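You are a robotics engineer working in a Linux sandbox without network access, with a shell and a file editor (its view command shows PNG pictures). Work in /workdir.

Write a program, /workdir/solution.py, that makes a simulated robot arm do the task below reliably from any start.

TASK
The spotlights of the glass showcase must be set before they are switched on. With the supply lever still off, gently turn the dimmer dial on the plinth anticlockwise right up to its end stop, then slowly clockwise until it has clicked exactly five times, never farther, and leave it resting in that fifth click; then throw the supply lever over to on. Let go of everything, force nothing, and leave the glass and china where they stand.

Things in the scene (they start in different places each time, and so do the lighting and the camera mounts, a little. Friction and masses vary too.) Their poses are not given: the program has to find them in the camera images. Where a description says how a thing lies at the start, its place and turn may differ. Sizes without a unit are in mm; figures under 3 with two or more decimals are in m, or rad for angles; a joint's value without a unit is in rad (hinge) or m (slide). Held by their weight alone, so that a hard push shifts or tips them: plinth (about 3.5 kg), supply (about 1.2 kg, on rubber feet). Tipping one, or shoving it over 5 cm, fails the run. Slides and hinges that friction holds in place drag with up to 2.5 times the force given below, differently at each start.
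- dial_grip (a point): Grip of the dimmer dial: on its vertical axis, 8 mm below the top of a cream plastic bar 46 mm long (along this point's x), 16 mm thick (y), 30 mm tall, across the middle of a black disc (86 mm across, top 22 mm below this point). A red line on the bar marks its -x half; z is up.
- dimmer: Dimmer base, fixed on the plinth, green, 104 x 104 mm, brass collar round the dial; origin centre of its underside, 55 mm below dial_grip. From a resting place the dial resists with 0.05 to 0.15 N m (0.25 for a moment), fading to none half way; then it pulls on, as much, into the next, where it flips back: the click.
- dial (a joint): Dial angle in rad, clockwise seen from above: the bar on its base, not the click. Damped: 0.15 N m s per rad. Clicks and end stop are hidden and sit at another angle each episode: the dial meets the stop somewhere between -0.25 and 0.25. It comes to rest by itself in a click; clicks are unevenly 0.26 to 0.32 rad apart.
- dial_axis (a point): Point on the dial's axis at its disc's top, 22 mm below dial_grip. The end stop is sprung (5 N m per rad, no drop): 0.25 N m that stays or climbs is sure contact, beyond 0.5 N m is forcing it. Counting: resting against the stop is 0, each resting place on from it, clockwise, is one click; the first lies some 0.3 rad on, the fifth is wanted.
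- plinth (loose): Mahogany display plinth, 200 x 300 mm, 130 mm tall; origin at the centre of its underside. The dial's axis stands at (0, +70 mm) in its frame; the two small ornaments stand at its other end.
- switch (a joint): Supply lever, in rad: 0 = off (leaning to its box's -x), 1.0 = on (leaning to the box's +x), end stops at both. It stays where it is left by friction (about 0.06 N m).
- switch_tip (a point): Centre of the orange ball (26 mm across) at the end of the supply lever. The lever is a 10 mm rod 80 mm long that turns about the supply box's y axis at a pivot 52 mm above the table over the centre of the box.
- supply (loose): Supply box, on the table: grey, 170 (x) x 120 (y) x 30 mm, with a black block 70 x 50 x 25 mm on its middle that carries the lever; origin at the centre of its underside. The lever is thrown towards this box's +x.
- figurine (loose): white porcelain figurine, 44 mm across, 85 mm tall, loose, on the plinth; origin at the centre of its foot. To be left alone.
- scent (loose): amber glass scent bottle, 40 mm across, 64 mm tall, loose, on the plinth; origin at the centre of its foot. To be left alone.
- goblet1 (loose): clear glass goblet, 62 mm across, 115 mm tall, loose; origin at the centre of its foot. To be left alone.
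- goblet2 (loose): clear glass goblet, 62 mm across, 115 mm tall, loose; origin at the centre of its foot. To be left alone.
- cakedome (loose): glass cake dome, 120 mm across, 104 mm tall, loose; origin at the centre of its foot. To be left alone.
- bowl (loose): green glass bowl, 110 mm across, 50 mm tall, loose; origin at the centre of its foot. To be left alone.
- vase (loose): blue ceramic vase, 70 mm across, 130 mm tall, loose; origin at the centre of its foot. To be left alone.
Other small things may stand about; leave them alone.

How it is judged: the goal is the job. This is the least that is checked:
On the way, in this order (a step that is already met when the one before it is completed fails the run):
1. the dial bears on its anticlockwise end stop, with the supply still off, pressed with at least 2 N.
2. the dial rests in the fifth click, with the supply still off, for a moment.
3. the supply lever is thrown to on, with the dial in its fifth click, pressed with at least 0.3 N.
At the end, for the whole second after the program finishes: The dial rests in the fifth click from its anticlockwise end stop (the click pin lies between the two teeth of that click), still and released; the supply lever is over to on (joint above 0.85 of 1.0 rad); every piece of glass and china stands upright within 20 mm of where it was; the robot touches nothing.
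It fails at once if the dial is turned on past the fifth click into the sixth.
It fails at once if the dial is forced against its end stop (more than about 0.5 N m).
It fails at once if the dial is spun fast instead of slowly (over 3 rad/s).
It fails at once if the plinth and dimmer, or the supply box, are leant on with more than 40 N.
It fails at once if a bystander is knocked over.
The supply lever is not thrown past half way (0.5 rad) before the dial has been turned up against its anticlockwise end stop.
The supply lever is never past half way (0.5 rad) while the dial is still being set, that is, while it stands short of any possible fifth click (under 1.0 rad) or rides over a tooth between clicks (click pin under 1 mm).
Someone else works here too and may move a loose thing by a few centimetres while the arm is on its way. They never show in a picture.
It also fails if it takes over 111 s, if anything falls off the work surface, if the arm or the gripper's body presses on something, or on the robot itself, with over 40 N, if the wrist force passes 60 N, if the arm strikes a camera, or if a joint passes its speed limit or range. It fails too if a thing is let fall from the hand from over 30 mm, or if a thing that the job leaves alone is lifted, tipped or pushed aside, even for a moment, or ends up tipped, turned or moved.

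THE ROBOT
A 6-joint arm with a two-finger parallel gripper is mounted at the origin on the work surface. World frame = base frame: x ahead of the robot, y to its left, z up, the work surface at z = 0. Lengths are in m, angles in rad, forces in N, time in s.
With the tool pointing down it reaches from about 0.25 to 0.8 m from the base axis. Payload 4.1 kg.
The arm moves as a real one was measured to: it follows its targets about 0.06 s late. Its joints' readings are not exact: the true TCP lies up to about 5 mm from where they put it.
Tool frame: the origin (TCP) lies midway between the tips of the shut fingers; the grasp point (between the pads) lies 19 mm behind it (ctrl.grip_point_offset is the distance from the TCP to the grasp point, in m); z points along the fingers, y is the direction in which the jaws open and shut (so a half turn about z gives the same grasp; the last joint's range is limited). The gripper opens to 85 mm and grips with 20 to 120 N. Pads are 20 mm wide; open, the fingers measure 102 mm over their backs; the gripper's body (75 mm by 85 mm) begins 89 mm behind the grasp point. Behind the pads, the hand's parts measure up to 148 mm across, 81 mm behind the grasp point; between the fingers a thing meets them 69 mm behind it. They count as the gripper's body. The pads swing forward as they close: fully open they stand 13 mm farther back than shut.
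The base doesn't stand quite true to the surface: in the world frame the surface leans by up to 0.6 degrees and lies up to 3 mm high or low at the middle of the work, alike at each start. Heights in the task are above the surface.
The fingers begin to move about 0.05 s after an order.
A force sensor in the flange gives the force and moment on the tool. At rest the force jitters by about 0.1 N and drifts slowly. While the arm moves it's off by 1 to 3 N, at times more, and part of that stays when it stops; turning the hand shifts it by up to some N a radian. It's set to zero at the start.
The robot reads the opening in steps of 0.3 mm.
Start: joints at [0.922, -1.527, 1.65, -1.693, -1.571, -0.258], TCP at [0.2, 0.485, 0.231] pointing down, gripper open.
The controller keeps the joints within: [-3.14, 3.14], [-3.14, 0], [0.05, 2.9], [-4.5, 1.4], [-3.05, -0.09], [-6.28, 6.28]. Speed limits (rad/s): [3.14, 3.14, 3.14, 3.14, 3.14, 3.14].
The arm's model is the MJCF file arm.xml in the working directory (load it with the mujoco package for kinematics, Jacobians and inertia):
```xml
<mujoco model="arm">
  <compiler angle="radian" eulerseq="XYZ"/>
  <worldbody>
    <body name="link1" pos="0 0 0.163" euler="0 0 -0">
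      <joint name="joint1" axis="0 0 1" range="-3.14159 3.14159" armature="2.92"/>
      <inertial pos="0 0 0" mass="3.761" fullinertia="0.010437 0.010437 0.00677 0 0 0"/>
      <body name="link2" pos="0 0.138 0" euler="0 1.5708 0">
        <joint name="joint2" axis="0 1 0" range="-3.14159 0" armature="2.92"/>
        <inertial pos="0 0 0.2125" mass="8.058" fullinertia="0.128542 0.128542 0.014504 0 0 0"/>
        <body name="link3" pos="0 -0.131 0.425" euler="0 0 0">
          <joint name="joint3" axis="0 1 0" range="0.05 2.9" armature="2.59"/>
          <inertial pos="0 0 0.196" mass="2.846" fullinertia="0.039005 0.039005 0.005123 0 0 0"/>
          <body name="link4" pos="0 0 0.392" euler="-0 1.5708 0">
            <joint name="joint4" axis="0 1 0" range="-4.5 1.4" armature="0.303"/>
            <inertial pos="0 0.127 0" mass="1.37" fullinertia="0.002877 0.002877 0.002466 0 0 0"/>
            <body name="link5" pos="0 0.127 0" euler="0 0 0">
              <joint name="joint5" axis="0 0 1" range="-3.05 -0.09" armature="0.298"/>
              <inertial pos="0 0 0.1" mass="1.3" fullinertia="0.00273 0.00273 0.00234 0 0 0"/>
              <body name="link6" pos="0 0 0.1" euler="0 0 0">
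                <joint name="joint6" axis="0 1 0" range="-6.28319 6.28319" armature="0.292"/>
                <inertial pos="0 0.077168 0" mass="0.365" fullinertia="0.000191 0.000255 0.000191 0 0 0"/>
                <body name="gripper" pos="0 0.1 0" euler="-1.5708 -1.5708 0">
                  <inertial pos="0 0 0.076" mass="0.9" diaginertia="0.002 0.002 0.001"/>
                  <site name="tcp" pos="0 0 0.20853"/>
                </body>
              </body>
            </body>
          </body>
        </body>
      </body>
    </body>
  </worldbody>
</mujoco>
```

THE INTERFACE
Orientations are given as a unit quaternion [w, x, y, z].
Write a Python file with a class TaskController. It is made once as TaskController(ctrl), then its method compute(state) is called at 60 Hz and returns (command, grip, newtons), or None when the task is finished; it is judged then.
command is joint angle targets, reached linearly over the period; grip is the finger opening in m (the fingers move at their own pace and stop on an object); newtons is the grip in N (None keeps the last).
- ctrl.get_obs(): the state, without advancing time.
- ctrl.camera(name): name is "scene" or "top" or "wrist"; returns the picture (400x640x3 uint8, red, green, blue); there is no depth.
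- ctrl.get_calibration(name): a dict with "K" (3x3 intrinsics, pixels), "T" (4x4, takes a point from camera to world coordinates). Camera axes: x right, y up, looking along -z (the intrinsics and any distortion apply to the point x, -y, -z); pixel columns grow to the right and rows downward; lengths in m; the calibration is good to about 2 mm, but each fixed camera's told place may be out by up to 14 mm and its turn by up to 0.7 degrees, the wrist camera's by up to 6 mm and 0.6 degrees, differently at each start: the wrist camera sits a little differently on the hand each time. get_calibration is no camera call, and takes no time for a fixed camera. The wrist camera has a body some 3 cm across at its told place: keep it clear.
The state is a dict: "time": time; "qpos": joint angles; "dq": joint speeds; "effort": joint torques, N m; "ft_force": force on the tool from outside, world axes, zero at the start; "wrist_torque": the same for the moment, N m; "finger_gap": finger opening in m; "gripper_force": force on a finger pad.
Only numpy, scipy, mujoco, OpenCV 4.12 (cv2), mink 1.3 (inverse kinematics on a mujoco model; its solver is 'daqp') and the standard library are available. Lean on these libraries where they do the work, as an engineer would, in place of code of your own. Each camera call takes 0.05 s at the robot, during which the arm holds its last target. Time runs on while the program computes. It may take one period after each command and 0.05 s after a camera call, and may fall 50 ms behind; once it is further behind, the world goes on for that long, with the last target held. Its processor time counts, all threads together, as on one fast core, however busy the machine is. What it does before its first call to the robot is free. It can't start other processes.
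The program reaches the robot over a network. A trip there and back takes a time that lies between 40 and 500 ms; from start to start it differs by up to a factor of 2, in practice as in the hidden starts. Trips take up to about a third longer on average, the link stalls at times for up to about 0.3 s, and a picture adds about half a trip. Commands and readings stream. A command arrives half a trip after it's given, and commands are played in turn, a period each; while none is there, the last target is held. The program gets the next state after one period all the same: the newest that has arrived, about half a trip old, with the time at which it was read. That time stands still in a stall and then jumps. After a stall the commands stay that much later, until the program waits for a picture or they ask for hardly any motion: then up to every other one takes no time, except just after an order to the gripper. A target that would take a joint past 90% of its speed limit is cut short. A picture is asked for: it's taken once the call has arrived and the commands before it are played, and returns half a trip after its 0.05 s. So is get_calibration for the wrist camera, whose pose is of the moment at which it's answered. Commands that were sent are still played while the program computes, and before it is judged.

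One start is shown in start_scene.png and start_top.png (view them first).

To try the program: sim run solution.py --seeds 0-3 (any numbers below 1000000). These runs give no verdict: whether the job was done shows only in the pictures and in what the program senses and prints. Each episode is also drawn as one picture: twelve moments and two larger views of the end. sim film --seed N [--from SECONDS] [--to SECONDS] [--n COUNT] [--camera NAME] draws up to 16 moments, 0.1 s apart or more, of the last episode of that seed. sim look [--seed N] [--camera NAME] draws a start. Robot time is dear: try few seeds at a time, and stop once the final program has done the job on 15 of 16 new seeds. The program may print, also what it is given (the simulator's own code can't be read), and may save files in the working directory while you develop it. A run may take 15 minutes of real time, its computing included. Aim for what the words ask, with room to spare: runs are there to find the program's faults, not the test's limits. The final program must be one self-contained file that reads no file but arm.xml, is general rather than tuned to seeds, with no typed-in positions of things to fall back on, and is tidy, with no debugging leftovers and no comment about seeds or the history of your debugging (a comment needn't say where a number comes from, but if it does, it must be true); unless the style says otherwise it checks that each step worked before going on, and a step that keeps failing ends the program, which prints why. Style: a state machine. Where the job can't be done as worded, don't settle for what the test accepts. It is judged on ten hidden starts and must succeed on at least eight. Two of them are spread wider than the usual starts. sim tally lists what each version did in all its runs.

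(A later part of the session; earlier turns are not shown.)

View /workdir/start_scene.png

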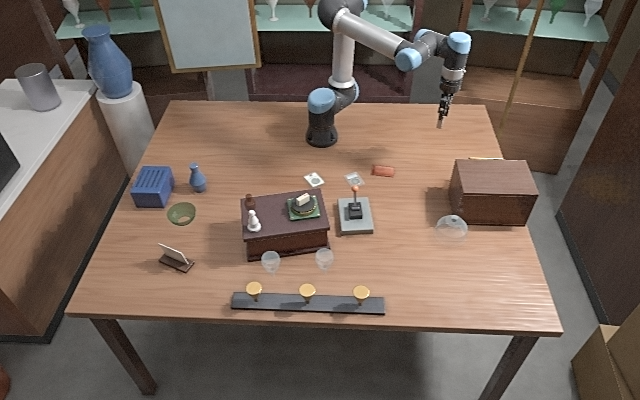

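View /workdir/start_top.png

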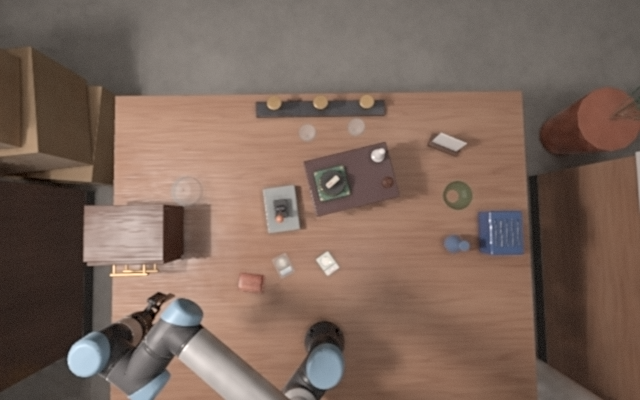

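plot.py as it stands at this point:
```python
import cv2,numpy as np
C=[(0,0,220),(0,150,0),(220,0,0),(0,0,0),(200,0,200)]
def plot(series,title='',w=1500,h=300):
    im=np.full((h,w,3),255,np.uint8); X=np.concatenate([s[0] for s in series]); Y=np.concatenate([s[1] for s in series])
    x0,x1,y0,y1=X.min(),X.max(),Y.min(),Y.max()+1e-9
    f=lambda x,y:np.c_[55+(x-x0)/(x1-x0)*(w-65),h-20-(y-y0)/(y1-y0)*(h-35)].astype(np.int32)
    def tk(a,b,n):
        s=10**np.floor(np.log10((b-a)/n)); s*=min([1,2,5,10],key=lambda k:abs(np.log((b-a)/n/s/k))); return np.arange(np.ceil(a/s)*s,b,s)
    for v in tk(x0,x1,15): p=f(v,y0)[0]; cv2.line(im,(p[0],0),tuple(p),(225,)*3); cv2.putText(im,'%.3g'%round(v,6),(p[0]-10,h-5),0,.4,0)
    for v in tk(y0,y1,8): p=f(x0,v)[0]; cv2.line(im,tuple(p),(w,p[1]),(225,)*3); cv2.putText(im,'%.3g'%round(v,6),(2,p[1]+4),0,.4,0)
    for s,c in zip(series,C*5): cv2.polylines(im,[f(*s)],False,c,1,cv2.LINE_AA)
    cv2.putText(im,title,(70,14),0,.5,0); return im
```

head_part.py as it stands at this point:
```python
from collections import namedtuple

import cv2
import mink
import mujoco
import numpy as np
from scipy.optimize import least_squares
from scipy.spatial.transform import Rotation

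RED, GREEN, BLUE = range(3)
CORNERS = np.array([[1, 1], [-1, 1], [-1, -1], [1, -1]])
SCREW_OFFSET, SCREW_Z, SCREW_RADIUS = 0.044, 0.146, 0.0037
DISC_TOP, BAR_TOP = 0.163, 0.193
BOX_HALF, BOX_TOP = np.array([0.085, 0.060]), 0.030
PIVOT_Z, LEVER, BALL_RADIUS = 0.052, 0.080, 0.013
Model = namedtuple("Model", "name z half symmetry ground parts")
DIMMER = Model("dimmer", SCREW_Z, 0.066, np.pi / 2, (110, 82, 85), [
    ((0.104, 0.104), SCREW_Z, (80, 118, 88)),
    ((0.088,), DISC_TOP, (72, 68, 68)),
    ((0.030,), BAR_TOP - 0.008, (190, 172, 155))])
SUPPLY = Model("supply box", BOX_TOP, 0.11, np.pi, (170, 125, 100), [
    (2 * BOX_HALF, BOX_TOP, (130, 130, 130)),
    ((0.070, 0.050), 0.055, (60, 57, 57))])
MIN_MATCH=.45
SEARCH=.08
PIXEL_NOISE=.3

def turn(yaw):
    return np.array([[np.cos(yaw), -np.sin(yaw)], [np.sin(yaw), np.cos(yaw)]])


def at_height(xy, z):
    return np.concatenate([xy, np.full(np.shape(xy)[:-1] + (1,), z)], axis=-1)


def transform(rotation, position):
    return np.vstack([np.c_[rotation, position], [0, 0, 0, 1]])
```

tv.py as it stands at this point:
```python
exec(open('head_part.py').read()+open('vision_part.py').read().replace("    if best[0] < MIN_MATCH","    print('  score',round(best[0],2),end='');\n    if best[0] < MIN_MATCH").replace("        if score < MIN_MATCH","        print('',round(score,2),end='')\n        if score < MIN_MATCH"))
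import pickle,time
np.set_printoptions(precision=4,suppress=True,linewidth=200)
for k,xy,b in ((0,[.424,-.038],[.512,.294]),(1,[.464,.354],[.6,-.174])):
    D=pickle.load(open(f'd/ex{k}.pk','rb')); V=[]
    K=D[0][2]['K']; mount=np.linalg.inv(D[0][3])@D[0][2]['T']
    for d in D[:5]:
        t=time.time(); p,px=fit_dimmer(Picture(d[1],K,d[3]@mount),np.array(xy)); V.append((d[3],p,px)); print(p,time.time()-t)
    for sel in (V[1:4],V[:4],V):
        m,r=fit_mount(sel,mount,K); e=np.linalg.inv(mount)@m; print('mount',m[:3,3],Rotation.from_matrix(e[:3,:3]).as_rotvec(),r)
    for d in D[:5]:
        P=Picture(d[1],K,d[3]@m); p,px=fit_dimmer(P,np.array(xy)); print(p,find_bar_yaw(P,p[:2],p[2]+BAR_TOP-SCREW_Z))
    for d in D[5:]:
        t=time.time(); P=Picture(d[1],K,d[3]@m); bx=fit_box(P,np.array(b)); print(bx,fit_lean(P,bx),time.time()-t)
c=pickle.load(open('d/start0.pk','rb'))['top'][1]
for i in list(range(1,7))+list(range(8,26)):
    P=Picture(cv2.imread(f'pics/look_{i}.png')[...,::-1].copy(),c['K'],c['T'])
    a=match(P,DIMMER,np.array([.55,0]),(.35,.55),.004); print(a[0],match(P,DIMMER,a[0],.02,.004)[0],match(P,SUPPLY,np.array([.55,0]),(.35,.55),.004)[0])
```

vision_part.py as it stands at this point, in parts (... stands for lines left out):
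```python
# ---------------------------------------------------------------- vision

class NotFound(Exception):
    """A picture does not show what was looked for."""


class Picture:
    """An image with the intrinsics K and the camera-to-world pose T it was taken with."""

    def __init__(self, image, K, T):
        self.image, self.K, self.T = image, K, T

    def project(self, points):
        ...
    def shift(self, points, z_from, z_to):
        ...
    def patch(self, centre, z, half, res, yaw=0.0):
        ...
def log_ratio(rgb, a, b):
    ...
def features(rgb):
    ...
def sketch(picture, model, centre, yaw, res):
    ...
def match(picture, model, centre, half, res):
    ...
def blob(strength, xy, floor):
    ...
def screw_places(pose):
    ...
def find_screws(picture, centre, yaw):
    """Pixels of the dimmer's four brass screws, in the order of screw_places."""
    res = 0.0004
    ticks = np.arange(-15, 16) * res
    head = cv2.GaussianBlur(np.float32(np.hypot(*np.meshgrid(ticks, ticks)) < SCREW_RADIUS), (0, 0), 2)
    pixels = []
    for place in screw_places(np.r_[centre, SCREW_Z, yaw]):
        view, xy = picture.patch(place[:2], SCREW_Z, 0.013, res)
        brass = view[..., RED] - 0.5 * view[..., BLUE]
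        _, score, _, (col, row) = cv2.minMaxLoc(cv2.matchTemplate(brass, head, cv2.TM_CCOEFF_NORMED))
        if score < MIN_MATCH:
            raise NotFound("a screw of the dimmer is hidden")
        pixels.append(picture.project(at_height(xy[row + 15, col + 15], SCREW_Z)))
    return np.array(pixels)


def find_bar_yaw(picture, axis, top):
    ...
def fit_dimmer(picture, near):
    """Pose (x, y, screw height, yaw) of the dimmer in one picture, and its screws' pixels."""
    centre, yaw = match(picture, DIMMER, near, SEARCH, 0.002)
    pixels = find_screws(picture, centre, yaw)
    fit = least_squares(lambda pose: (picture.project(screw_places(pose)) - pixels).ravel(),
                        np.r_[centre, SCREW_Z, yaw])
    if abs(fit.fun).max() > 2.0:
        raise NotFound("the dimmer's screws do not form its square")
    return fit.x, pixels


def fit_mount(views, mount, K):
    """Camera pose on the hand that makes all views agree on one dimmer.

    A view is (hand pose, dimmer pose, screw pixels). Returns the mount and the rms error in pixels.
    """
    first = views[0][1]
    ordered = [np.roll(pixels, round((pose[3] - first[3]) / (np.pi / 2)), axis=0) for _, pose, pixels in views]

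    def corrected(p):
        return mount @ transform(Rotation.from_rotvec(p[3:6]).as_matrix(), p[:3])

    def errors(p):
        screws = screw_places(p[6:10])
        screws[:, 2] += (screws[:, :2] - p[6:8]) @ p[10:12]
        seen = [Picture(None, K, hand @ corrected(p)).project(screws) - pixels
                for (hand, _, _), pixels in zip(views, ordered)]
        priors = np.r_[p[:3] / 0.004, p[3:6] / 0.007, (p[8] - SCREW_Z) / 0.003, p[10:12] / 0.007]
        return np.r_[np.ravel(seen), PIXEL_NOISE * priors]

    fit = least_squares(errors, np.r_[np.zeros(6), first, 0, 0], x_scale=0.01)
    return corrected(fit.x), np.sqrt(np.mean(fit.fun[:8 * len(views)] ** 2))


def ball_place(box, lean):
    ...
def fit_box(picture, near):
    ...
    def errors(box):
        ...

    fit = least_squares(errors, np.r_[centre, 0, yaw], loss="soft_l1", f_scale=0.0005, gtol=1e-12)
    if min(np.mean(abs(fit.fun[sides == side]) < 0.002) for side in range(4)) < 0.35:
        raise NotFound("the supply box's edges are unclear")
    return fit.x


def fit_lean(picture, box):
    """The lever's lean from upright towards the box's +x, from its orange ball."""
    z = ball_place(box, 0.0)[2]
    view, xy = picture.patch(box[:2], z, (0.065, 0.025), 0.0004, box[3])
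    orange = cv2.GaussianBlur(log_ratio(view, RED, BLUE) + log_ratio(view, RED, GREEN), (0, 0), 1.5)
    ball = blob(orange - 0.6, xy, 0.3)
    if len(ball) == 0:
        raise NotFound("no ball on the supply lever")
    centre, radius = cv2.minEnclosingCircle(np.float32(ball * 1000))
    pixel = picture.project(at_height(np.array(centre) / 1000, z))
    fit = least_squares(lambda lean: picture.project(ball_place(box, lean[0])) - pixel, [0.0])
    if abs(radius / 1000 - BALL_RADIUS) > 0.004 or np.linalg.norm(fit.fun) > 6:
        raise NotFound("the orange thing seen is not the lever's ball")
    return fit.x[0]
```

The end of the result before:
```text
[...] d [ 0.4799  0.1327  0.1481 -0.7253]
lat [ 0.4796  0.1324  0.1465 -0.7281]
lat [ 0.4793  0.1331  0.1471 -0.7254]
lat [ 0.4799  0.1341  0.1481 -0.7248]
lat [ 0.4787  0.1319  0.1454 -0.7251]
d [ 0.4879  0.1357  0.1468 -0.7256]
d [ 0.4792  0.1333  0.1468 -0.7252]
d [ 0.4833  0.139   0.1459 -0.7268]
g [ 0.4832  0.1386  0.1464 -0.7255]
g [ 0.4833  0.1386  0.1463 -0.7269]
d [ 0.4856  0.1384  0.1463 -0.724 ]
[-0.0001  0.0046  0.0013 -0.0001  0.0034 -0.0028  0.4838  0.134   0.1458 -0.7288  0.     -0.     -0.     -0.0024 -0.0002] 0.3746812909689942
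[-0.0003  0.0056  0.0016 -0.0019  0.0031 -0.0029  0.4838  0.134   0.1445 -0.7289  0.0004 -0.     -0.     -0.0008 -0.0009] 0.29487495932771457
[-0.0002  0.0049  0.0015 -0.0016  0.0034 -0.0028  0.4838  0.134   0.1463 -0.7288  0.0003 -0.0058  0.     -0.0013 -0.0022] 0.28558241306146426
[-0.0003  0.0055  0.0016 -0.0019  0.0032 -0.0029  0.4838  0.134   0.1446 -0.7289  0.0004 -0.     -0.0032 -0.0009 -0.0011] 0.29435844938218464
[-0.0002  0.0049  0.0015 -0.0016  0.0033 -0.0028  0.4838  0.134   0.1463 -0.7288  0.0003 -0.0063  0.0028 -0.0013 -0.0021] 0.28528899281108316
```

```bash
cd /workdir; cat > head_part.py <<'E'
"""Set the showcase dimmer to its fifth click, then throw the supply lever to on.

The top camera gives the rough places. The wrist camera, calibrated on the dimmer's four screws,
gives the exact ones. The end stop and the clicks are felt in the wrist moment. Readings arrive
late, so near a limit the target is only ever let a small lead ahead of the last reading.
Poses of the hand are (x, y, z, yaw) with the tool pointing down. Units: m, rad, N, s.
"""
from collections import Counter, deque, namedtuple
from enum import Enum, auto

import cv2
import mink
import mujoco
import numpy as np
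from scipy.optimize import least_squares
from scipy.spatial.transform import Rotation

cv2.setNumThreads(1)

DT = 1 / 60
TRIES = 3                       # failures of one state that end the program
TIME_LIMIT = 106.0

# Sizes of things; heights are above the table.
CORNERS = np.array([[1, 1], [-1, 1], [-1, -1], [1, -1]])
SCREW_OFFSET, SCREW_RADIUS, SCREW_Z = 0.0454, 0.0037, 0.1445
DISC_TOP, BAR_TOP, BAR_THICKNESS = 0.163, 0.193, 0.016
BOX_HALF, BOX_TOP = np.array([0.085, 0.060]), 0.030
PIVOT_Z, LEVER, BALL_RADIUS = 0.052, 0.080, 0.013
FULL_LEAN = 0.5                 # the lever leans this far either way from upright

# The hand.
OPEN, SHUT, GRIP_FORCE = 0.085, 0.0, 50.0
PAD_HALF_WIDTH = 0.010
MOMENT_ARM = 0.30               # from the fingertips up to the point the wrist moment is taken about
TRAVEL_Z, LOOK_Z = 0.35, 0.265
SPEED, NEAR_SPEED, TURN_SPEED = 0.25, 0.06, 1.1

# The dial.
CLICKS = 5
GRIP_DEPTH = 0.018              # fingertips below the top of the bar
DIAL_SPEED, DIAL_DAMPING, DIAL_RANGE = 0.16, 0.15, 2.4
STOP_STIFFNESS, STOP_AIM, STOP_SURE, STOP_LEAD = 5.0, 0.35, 0.30, 0.055
CLICK_NEAREST, CLICK_FARTHEST = 0.20, 0.37      # a click is expected this far on from the one before
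CLICK_RISE = 0.055              # rise of the resisting moment that marks a click
CLICK_LEAD, LAST_CLICK_LEAD = 0.12, 0.03
GIVE, MAX_GIVE = 4e-5, 0.005    # the hand yields to loads on the dial: m/s per N, and in all
MAX_LOAD = 25.0

# The lever.
LEVER_SPEED, LEVER_LEAD = 0.4, 0.008
LEVER_STOP_FORCE = 1.5          # above the lever's own drag
LEVER_MAX_FORCE = 7.0
LEVER_ON = 0.42                 # least lean that is accepted as on

# Vision.
RED, GREEN, BLUE = range(3)
REACH_CENTRE, REACH_HALF = np.array([0.52, 0.0]), (0.33, 0.55)     # searched in the top picture
SEARCH = 0.08                   # searched round the last known place in a wrist picture
MIN_MATCH, MIN_SCREW_MATCH, PIXEL_NOISE = 0.45, 0.75, 0.3

# How a thing looks from above: parts are (rectangle or disc size, height, rough colour).
Model = namedtuple("Model", "name z half symmetry ground parts")
DIMMER = Model("dimmer", SCREW_Z, 0.066, np.pi / 2, (110, 82, 85), [
    ((0.104, 0.104), SCREW_Z, (80, 118, 88)),
    ((0.088,), DISC_TOP, (82, 77, 77)),
    ((0.030,), BAR_TOP - 0.008, (190, 172, 155))])
SUPPLY = Model("supply box", BOX_TOP, 0.11, np.pi, (170, 125, 100), [
    (2 * BOX_HALF, BOX_TOP, (130, 130, 130)),
    ((0.070, 0.050), 0.055, (60, 57, 57))])


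class StepFailed(Exception):
    """A step did not work; the message says why."""


def turn(yaw):
    return np.array([[np.cos(yaw), -np.sin(yaw)], [np.sin(yaw), np.cos(yaw)]])


def nearest(angle, reference, period=2 * np.pi):
    """The equivalent of angle that lies nearest to reference."""
    return angle + period * round((reference - angle) / period)


def at_height(xy, z):
    return np.concatenate([xy, np.full(np.shape(xy)[:-1] + (1,), z)], axis=-1)


def transform(rotation, position):
    return np.vstack([np.c_[rotation, position], [0, 0, 0, 1]])


E
python - <<'E'
s=open('vision_part.py').read()
s=s.replace('''class NotFound(Exception):
    """A picture does not show what was looked for."""


''','').replace('NotFound','StepFailed')
s=s.replace("in the order of screw_places.","in the order of screw_places; NaN if hidden.")
s=s.replace('''        if score < MIN_MATCH:
            raise StepFailed("a screw of the dimmer is hidden")
        pixels.append(picture.project(at_height(xy[row + 15, col + 15], SCREW_Z)))
''','''        pixel = picture.project(at_height(xy[row + 15, col + 15], SCREW_Z))
        pixels.append(pixel if score > MIN_SCREW_MATCH else np.full(2, np.nan))
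''')
s=s.replace('''    fit = least_squares(lambda pose: (picture.project(screw_places(pose)) - pixels).ravel(),
''','''    if np.isnan(pixels[:, 0]).sum() > 1:
        raise StepFailed("the dimmer's screws are hidden")
    fit = least_squares(lambda pose: np.nan_to_num(picture.project(screw_places(pose)) - pixels).ravel(),
''')
s=s.replace("np.r_[np.ravel(seen),","np.r_[np.nan_to_num(seen).ravel(),")
s=s.replace('''def fit_mount(''','''def dimmer_stayed(picture, pose):
    """Whether the dimmer's screws are still where pose puts them; the fingers may hide two."""
    misses = find_screws(picture, pose[:2], pose[3]) - picture.project(screw_places(pose))
    return np.sum(np.linalg.norm(misses, axis=1) < 3.0) >= 2


def fit_mount(''')
open('vision_part.py','w').write(s)
E
cat > ctl_part.py <<'E'


# ---------------------------------------------------------------- robot

class Robot:
    """Targets, readings and motions. A motion is a generator that yields once per period."""

    def __init__(self, ctrl):
        self.ctrl = ctrl
        self.kinematics = mink.Configuration(mujoco.MjModel.from_xml_path("arm.xml"))
        self.tcp_task = mink.FrameTask("tcp", "site", position_cost=1.0, orientation_cost=1.0)
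        self.recent = deque(maxlen=5)
        self.sense(ctrl.get_obs())
        self.q = np.array(self.state["qpos"])
        self.target = np.r_[self.hand[:3, 3], np.arctan2(self.hand[1, 0], self.hand[0, 0])]
        self.grip = OPEN
        wrist = ctrl.get_calibration("wrist")
        self.K, self.mount = wrist["K"], np.linalg.inv(self.hand) @ wrist["T"]

    def sense(self, state):
        self.state = state
        self.kinematics.update(np.array(state["qpos"]))
        self.hand = self.kinematics.get_transform_frame_to_world("tcp", "site").as_matrix()
        if not self.recent or state["time"] > self.recent[-1]["time"]:
            self.recent.append(state)

    def smoothed(self, key):
        return np.mean([state[key] for state in self.recent], axis=0)

    @property
    def yaw(self):
        return nearest(np.arctan2(self.hand[1, 0], self.hand[0, 0]), self.target[3])

    @property
    def twist(self):
        """Anticlockwise moment on the tool about the vertical."""
        return self.smoothed("wrist_torque")[2]

    @property
    def load(self):
        """Force on the fingertips. Its level part comes from the moments, which drift far less."""
        moment = self.smoothed("wrist_torque")
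        return np.array([-moment[1] / MOMENT_ARM, moment[0] / MOMENT_ARM, self.smoothed("ft_force")[2]])

    def aim(self, pose):
        self.target = np.array(pose, float)
        rotation = mink.SO3.from_z_radians(pose[3]) @ mink.SO3.from_x_radians(np.pi)
        self.tcp_task.set_target(mink.SE3.from_rotation_and_translation(rotation, self.target[:3]))
        self.kinematics.update(self.q)
        for _ in range(2):
            step = mink.solve_ik(self.kinematics, [self.tcp_task], 1.0, "daqp", damping=1e-6)
            self.kinematics.integrate_inplace(step, 1.0)
        self.q = self.kinematics.q.copy()

    def move(self, pose, speed=SPEED):
        start = self.target
        change = np.array(pose) - start
        distance = np.linalg.norm(change[:3])
        duration = max(distance / speed, abs(change[3]) / TURN_SPEED, 2 * np.sqrt(distance), 0.4)
        for u in np.linspace(0, 1, round(duration / DT)):
            self.aim(start + change * u * u * (3 - 2 * u))
            yield

    def rise(self, z, speed=SPEED):
        if z > self.target[2] + 0.001:
            yield from self.move([*self.target[:2], z, self.target[3]], speed)

    def wait(self, seconds):
        for _ in range(round(seconds / DT)):
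            yield

    def until(self, condition, seconds, complaint):
        for _ in range(round(seconds / DT)):
            if condition():
                return
            yield
        raise StepFailed(complaint)

    def settle(self):
        """Holds until the readings show the arm at rest on its target."""
        def arrived():
            return abs(self.state["qpos"] - self.q).max() < 0.003 and abs(self.smoothed("dq")).max() < 0.004

        yield from self.until(arrived, 3.0, "the arm did not come to rest on its target")
        yield from self.wait(0.1)

    def slide_fingers(self, gap, speed):
        for self.grip in np.linspace(self.grip, gap, 2 + round(abs(gap - self.grip) / speed / DT)):
            yield

    def look(self):
        """Returns a wrist picture, taken at rest."""
        yield from self.settle()
        picture = Picture(self.ctrl.camera("wrist"), self.K, self.hand @ self.mount)
        yield
        return picture


# ---------------------------------------------------------------- task

class State(Enum):
    SURVEY = auto()
    FIND_DIAL = auto()
    CALIBRATE = auto()
    REACH_DIAL = auto()
    GRIP_DIAL = auto()
    SEEK_STOP = auto()
    COUNT_CLICKS = auto()
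    RELEASE_DIAL = auto()
    CHECK_DIAL = auto()
    FIND_LEVER = auto()
    THROW_LEVER = auto()
    CHECK_LEVER = auto()
    DONE = auto()


class TaskController:
    """Each state is a generator method that returns the next state or raises StepFailed."""

    def __init__(self, ctrl):
        self.ctrl = ctrl
        self.robot = Robot(ctrl)
        self.park = np.r_[self.robot.target[:2], TRAVEL_Z, self.robot.target[3]]
        self.dimmer = None          # (x, y, screw height, yaw)
        self.bar_yaw = None
        self.twist_zero = None      # (yaws, the twist that the free hand reads at each)
        self.load_zero = None
        self.grip_place = None
        self.rest_yaw = None        # of the hand, at the resting place the dial last reached
        self.dial_set = False
        self.box = None             # (x, y, height of the underside, yaw)
        self.box_facing = None      # yaw of the box's +x, fixed while the lever is still off
        self.lean = None
        self.machine = self.run()

    def compute(self, state):
        self.robot.sense(state)
        try:
            next(self.machine)
        except StopIteration:
            return None
        return self.robot.q, self.robot.grip, GRIP_FORCE

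    def run(self):
        states = {  # state: (what it does, where to go on after it has failed)
            State.SURVEY: (self.survey, State.SURVEY),
            State.FIND_DIAL: (self.find_dial, State.SURVEY),
            State.CALIBRATE: (self.calibrate, State.FIND_DIAL),
            State.REACH_DIAL: (self.reach_dial, State.REACH_DIAL),
            State.GRIP_DIAL: (self.grip_dial, State.REACH_DIAL),
            State.SEEK_STOP: (self.seek_stop, State.REACH_DIAL),
            State.COUNT_CLICKS: (self.count_clicks, State.REACH_DIAL),
            State.RELEASE_DIAL: (self.release_dial, State.RELEASE_DIAL),
            State.CHECK_DIAL: (self.check_dial, State.REACH_DIAL),
            State.FIND_LEVER: (self.find_lever, State.SURVEY),
            State.THROW_LEVER: (self.throw_lever, State.FIND_LEVER),
            State.CHECK_LEVER: (self.check_lever, State.FIND_LEVER),
        }
        state, failures = State.SURVEY, Counter()
        while state is not State.DONE:
            action, retry = states[state]
            try:
                state = yield from action()
            except StepFailed as why:
                self.report(f"{state.name} failed: {why}")
                failures[state] += 1
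                yield from self.back_off()
                if failures[state] >= TRIES or self.robot.state["time"] > TIME_LIMIT:
                    self.report(f"giving up in {state.name}: {why}")
                    return
                state = retry
        self.report("done")

    def report(self, message):
        print(f"[{self.robot.state['time']:5.1f} s] {message}")

    def back_off(self):
        """Lets go of the dial, if it is held, and rises clear."""
        robot = self.robot
        if not self.dial_set and robot.grip < OPEN:
            yield from robot.slide_fingers(OPEN, 0.05)
        yield from robot.rise(LOOK_Z, NEAR_SPEED)

    # Finding the dial.

    def survey(self):
        """Rough places of the dimmer and the supply box, with the arm out of the top camera's way."""
        robot = self.robot
        yield from robot.rise(TRAVEL_Z)
        if np.linalg.norm(robot.target - self.park) > 0.01:
            yield from robot.move(self.park)
        top = self.ctrl.get_calibration("top")
        picture = Picture(self.ctrl.camera("top"), top["K"], top["T"])
        yield
        centre, yaw = match(picture, SUPPLY, REACH_CENTRE, REACH_HALF, 0.004)
        self.box = np.r_[centre, 0.0, yaw]
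        if self.dial_set:
            return State.FIND_LEVER
        centre, yaw = match(picture, DIMMER, REACH_CENTRE, REACH_HALF, 0.004)
        self.dimmer = np.r_[centre, SCREW_Z, yaw]
        return State.FIND_DIAL

    def see_dial(self):
        """Updates the dimmer's pose and the bar's yaw; returns the view for fit_mount."""
        picture = yield from self.robot.look()
        self.dimmer, pixels = fit_dimmer(picture, self.dimmer[:2])
        self.bar_yaw = nearest(find_bar_yaw(picture, self.dimmer[:2], self.bar_top), self.bar_yaw or 0.0, np.pi)
        return self.robot.hand, self.dimmer, pixels

    @property
    def bar_top(self):
        return self.dimmer[2] + BAR_TOP - SCREW_Z

    def find_dial(self):
        yield from self.robot.move([*self.dimmer[:2], TRAVEL_Z, 0.0])
        yield from self.see_dial()
        return State.CALIBRATE

    def calibrate(self):
        """Turns the free hand over the dial, to find the camera's mount and the twist's zero."""
        robot = self.robot
        centre, yaws = self.dimmer[:2], self.bar_yaw + np.array([1.5, -1.2, 0.0])
        views, twists = [], []
        for yaw, z in zip(yaws, (LOOK_Z, LOOK_Z, TRAVEL_Z)):
            yield from robot.move([*centre, z, yaw])
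            views.append((yield from self.see_dial()))
            twists.append(robot.twist)
        yield from robot.move([*centre, LOOK_Z, yaws[-1]])
        views.append((yield from self.see_dial()))
        mount, error = fit_mount(views, robot.mount, robot.K)
        if error > 0.8 or np.linalg.norm((mount - robot.mount)[:3, 3]) > 0.015:
            raise StepFailed("the views of the dimmer disagree; it may have been moved")
        robot.mount = mount
        self.twist_zero = np.array(sorted(zip(yaws, twists))).T
        self.report(f"wrist camera calibrated to {error:.2f} px")
        return State.REACH_DIAL

    # Setting the dial.

    def reach_dial(self):
        """Brings the open fingers down on either side of the bar, checking that it stays put."""
        robot = self.robot
        yield from self.see_dial()
        if np.linalg.norm(self.dimmer[:2] - robot.target[:2]) > 0.012:
            yield from robot.move([*self.dimmer[:2], LOOK_Z, self.bar_yaw])
            yield from self.see_dial()
        for z in (self.bar_top + 0.008, self.bar_top - GRIP_DEPTH):
            yield from robot.move([*self.dimmer[:2], z, self.bar_yaw], NEAR_SPEED)
            if not dimmer_stayed((yield from robot.look()), self.dimmer):
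                raise StepFailed("the dimmer has been moved")
        return State.GRIP_DIAL

    def grip_dial(self):
        robot = self.robot
        self.load_zero, self.grip_place = robot.load, robot.target[:3]
        self.twist_zero[1] += self.dial_twist()
        yield from robot.slide_fingers(BAR_THICKNESS + 0.008, 0.08)
        yield from robot.slide_fingers(SHUT, 0.015)
        yield from robot.until(lambda: robot.state["gripper_force"] > GRIP_FORCE / 2, 2.0, "no grip on the bar")
        if abs(robot.state["finger_gap"] - BAR_THICKNESS) > 0.006:
            raise StepFailed("the fingers did not close across the bar")
        for _ in range(round(0.7 / DT)):
            yield from self.turn_dial(robot.target[3])
        return State.SEEK_STOP

    def dial_twist(self):
        """Anticlockwise moment that the dial puts on the hand."""
        return self.robot.twist - np.interp(self.robot.yaw, *self.twist_zero)

    def turn_dial(self, yaw):
        """One period of turning slowly towards yaw, yielding to any load on the dial's bearing."""
        robot = self.robot
        load = robot.load - self.load_zero
        if np.linalg.norm(load) > MAX_LOAD:
            raise StepFailed("too much load on the dial")
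        if robot.state["finger_gap"] < BAR_THICKNESS / 2:
            raise StepFailed("the bar slipped from the fingers")
        if robot.state["time"] > TIME_LIMIT:
            raise StepFailed("out of time")
        place = np.clip(robot.target[:3] + GIVE * load * DT, self.grip_place - MAX_GIVE, self.grip_place + MAX_GIVE)
        step = np.clip(yaw - robot.target[3], -DIAL_SPEED * DT, DIAL_SPEED * DT)
        robot.aim([*place, robot.target[3] + step])
        yield

    def seek_stop(self):
        """Anticlockwise, never so far ahead of the readings that the stop could be forced."""
        robot = self.robot
        start, free_since = robot.yaw, robot.state["time"]
        while robot.state["time"] - free_since < 0.6:
            resistance = -self.dial_twist()
            if resistance < STOP_SURE:
                free_since = robot.state["time"]
            if robot.yaw - start > DIAL_RANGE:
                raise StepFailed("the dial met no end stop")
            lead = min(STOP_LEAD, (STOP_AIM - resistance) / STOP_STIFFNESS)
            yield from self.turn_dial(robot.yaw + lead if lead < 0 else max(robot.yaw + lead, robot.target[3]))
        self.report(f"end stop after {robot.yaw - start:.2f} rad, at {-self.dial_twist():.2f} N m")
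        return State.COUNT_CLICKS

    def count_clicks(self):
        """Clockwise off the stop, then from click to click."""
        robot = self.robot
        pressed = robot.yaw
        while self.dial_twist() < 0:
            if pressed - robot.yaw > 0.13:
                raise StepFailed("the dial did not come off its end stop")
            yield from self.turn_dial(pressed - CLICK_NEAREST)
        self.rest_yaw = robot.yaw
        for count in range(1, CLICKS + 1):
            pitch = yield from self.next_click(last=count == CLICKS)
            self.report(f"click {count}, {pitch:.3f} rad on")
        while abs(robot.target[3] - self.rest_yaw) > 1e-6:
            yield from self.turn_dial(self.rest_yaw)
        yield from robot.settle()
        return State.RELEASE_DIAL

    def next_click(self, last):
        """Turns until the dial's pull flips to resistance; returns how far on that was."""
        robot = self.robot
        lowest = np.inf
        while True:
            turned = self.rest_yaw - robot.yaw
            resistance = self.dial_twist() - DIAL_DAMPING * robot.smoothed("dq")[5]
            if turned > CLICK_NEAREST:
                lowest = min(lowest, resistance)
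                if resistance > lowest + CLICK_RISE:
                    self.rest_yaw = robot.yaw
                    return turned
            if turned > CLICK_FARTHEST - 0.005:
                raise StepFailed("no click where one was due")
            ahead = turned + CLICK_LEAD
            if last:
                ahead = np.clip(turned + LAST_CLICK_LEAD, CLICK_NEAREST + 0.05, CLICK_FARTHEST)
            yield from self.turn_dial(self.rest_yaw - ahead)

    def release_dial(self):
        robot = self.robot
        yield from robot.slide_fingers(BAR_THICKNESS + 0.006, 0.03)
        robot.grip = OPEN
        yield from robot.until(lambda: robot.state["finger_gap"] > 0.05, 3.0, "the fingers did not open")
        yield from robot.rise(LOOK_Z, 2 * NEAR_SPEED)
        return State.CHECK_DIAL

    def check_dial(self):
        """The released dial must have stayed where the last click was felt."""
        self.bar_yaw = self.rest_yaw
        yield from self.see_dial()
        slip = self.rest_yaw - self.bar_yaw
        if abs(slip) > 0.1:
            raise StepFailed(f"the dial rests {slip:.2f} rad from its click")
        self.report(f"dial rests {slip:+.3f} rad from where click {CLICKS} was felt")
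        self.dial_set = True
        return State.FIND_LEVER

    # Throwing the lever.

    def see_lever(self, z):
        """Looks down on the supply box; updates its pose and the lever's lean."""
        robot = self.robot
        yield from robot.move([*(self.box[:2] + turn(self.box[3]) @ [-0.04, 0]), z, self.box[3]])
        picture = yield from robot.look()
        box = fit_box(picture, self.box[:2])
        if self.box_facing is None:
            self.box_facing = nearest(box[3] + np.pi * (fit_lean(picture, box) > 0), 0.0)
        box[3] = nearest(box[3], self.box_facing, np.pi)
        self.box, self.lean = box, fit_lean(picture, box)

    def find_lever(self):
        robot = self.robot
        robot.grip = SHUT
        if np.linalg.norm(self.box[:2] - robot.target[:2]) > 0.12:
            yield from robot.rise(LOOK_Z + 0.03)
            yield from self.see_lever(LOOK_Z + 0.05)
        yield from self.see_lever(LOOK_Z)
        self.report(f"lever at {self.lean + FULL_LEAN:.2f} rad")
        return State.THROW_LEVER

    def pushing_pose(self, lean, gap=0.0):
        """The edge of the shut fingers behind the ball, at the height at which the ball rolls on it."""
        ball = ball_place(self.box, lean)
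        behind = turn(self.box[3]) @ [BALL_RADIUS + PAD_HALF_WIDTH + gap, 0]
        return np.r_[ball[:2] - behind, ball[2] - 0.012 + BALL_RADIUS * lean, self.box[3]]

    def throw_lever(self):
        """Pushes the ball along its arc, then creeps on until the lever's stop is felt."""
        robot = self.robot
        ready = self.pushing_pose(self.lean, gap=0.010)
        yield from robot.move(ready + [0, 0, 0.075, 0])
        picture = yield from robot.look()
        if not ball_stayed(picture, ball_place(self.box, self.lean)):
            raise StepFailed("the supply box has been moved")
        yield from robot.move(ready, NEAR_SPEED)
        yield from robot.settle()
        forward, load_zero = np.r_[turn(self.box[3])[:, 0], 0], robot.load
        yield from robot.move(self.pushing_pose(self.lean), 0.02)

        creep_from = FULL_LEAN - 0.06
        lean, drags = self.lean, []
        while True:
            push = (load_zero - robot.load) @ forward
            behind = (robot.target[:3] - robot.hand[:3, 3]) @ forward / LEVER
            reached = lean - behind
            if reached < creep_from - 0.03:
                drags.append(push)
            elif push > np.median(drags[-30:] or [2.0]) + LEVER_STOP_FORCE or reached > FULL_LEAN + 0.05:
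                break
            if push > LEVER_MAX_FORCE:
                break
            lean += np.clip(max(creep_from, reached + LEVER_LEAD) - lean, 0, LEVER_SPEED * DT)
            robot.aim(self.pushing_pose(lean))
            yield
        self.report(f"lever pushed to {reached + FULL_LEAN:.2f} rad, with {push:.1f} N at the end")
        yield from robot.move(self.pushing_pose(lean, gap=0.008), NEAR_SPEED)
        yield from robot.rise(LOOK_Z - 0.05, 2 * NEAR_SPEED)
        return State.CHECK_LEVER

    def check_lever(self):
        yield from self.see_lever(LOOK_Z)
        if self.lean < LEVER_ON:
            raise StepFailed(f"the lever stands at only {self.lean + FULL_LEAN:.2f} rad")
        self.report(f"lever is on, at {self.lean + FULL_LEAN:.2f} rad")
        return State.DONE
E
python - <<'E'
s=open('vision_part.py').read()
i=s.index('def fit_lean')
s=s[:i]+'''def find_ball(picture, near, half, yaw=0.0):
    """Pixel of the centre of the orange ball, searched within half of the point near."""
    view, xy = picture.patch(near[:2], near[2], half, 0.0004, yaw)
    orange = cv2.GaussianBlur(log_ratio(view, RED, BLUE) + log_ratio(view, RED, GREEN), (0, 0), 1.5)
    ball = blob(orange - 0.6, xy, 0.3)
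    if len(ball) == 0:
        raise StepFailed("no ball on the supply lever")
    centre, radius = cv2.minEnclosingCircle(np.float32(ball * 1000))
    if abs(radius / 1000 - BALL_RADIUS) > 0.004:
        raise StepFailed("the orange thing seen is not the size of the lever's ball")
    return picture.project(at_height(np.array(centre) / 1000, near[2]))


def ball_stayed(picture, place):
    return np.linalg.norm(find_ball(picture, place, 0.022) - picture.project(place)) < 6.0


def fit_lean(picture, box):
    """The lever's lean from upright towards the box's +x."""
    pixel = find_ball(picture, ball_place(box, 0.0), (0.065, 0.025), box[3])
    fit = least_squares(lambda lean: picture.project(ball_place(box, lean[0])) - pixel, [0.0])
    if np.linalg.norm(fit.fun) > 6.0:
        raise StepFailed("the orange ball is off the lever's arc")
    return fit.x[0]
'''
open('vision_part.py','w').write(s)
E
cat head_part.py vision_part.py ctl_part.py > solution.py
cat > dbg_tail.py <<'E'


import pickle, glob
_TC=TaskController
class TaskController(_TC):
    def __init__(s,c):
        s.L=[]; s.P=[]; s.M=[]; s.name=f'd/run{len(glob.glob("d/run*")):03d}_{np.random.default_rng().integers(1e4)}.pk'; print(s.name)
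        super().__init__(c)
        old=Picture.__init__
        def init(p,im,K,T):
            old(p,im,K,T)
            if im is not None: s.P.append((im,K,T,s.robot.state['time'],s.robot.hand))
        Picture.__init__=init
    def report(s,m): super().report(m); s.M.append((s.robot.state['time'],m))
    def compute(s,st):
        out=super().compute(st); r=s.robot
        s.L.append(np.r_[st['time'],r.target,r.hand[:3,3],r.yaw,r.load,s.dial_twist() if s.twist_zero is not None else 0,st['finger_gap'],st['gripper_force'],st['dq'][5],st['ft_force']])
        if out is None or (st['time']>109 and len(s.L)%30==0):
            print('dimmer',np.round(s.dimmer,4),'box',np.round(s.box,4),'mount',r.mount[:3,3].round(4))
            pickle.dump((np.array(s.L),s.P,s.M),open(s.name,'wb'))
        return out
E
cat > show.py <<'E'
from plot import *;import pickle,sys,glob
f=sorted(glob.glob('d/run*'))[int(sys.argv[1])]; A,P,M=pickle.load(open(f,'rb')); t=A[:,0]
g=A[:,14]>10; g&=A[:,13]>.005
tl=[m[0] for m in M if m[1].startswith('lever at')]; l=t>(tl[0] if tl else 0)
I=[plot([(t,A[:,4]),(t,A[:,8]),(t,A[:,3]*5),(t,A[:,13]*10)],'yaw z gap',h=200),plot([(t,A[:,9+i]) for i in range(3)],'load',h=250),plot([(A[g,8],A[g,12])],'twist'),plot([(t[l],A[l,9+i]) for i in range(3)]+[(t[l],(A[l,5]-A[l,5].mean())*100)],'lever')]
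cv2.imwrite('m.png',np.vstack(I))
J=[cv2.resize(p[0][...,::-1],(480,300)) for p in P]; J+=[J[0]*0]*(-len(J)%4)
cv2.imwrite('m0.png',np.vstack([np.hstack(J[k:k+4]) for k in range(0,len(J),4)]))
E
cat solution.py dbg_tail.py > dbg.py; sim run dbg.py --seeds 3; python show.py -1
```

```text
seed 3: ran (59.24 s, 0.45 s of it while the program computed)
  peaks (forces smoothed over 0.04 s; joint_speed as a share of its limit): {'wrist_N': 7.67, 'joint_speed': 0.53}
  printed:
    d/run000_3529.pk
    [ 13.8 s] wrist camera calibrated to 0.22 px
    [ 28.0 s] end stop after 1.02 rad, at 0.34 N m
    [ 30.9 s] click 1, 0.317 rad on
    [ 32.8 s] click 2, 0.316 rad on
    [ 34.7 s] click 3, 0.297 rad on
    [ 36.4 s] click 4, 0.267 rad on
    [ 38.2 s] click 5, 0.278 rad on
    [ 41.8 s] dial rests -0.000 rad from where click 5 was felt
    [ 45.5 s] lever at 0.02 rad
    [ 55.1 s] lever pushed to 0.99 rad, with 3.2 N at the end
    [ 57.7 s] lever is on, at 1.00 rad
    [ 57.7 s] done
    dimmer [ 0.5508 -0.1568  0.1454  0.2758] box [ 0.5821  0.078   0.0034 -0.1589] mount [ 0.0865 -0.0179 -0.1856]
seed 3 drawn, picture: /workdir/pics/film_5_3.png
1 run
```

View /workdir/m.png

View /workdir/m0.png

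View /workdir/pics/film_5_3.png

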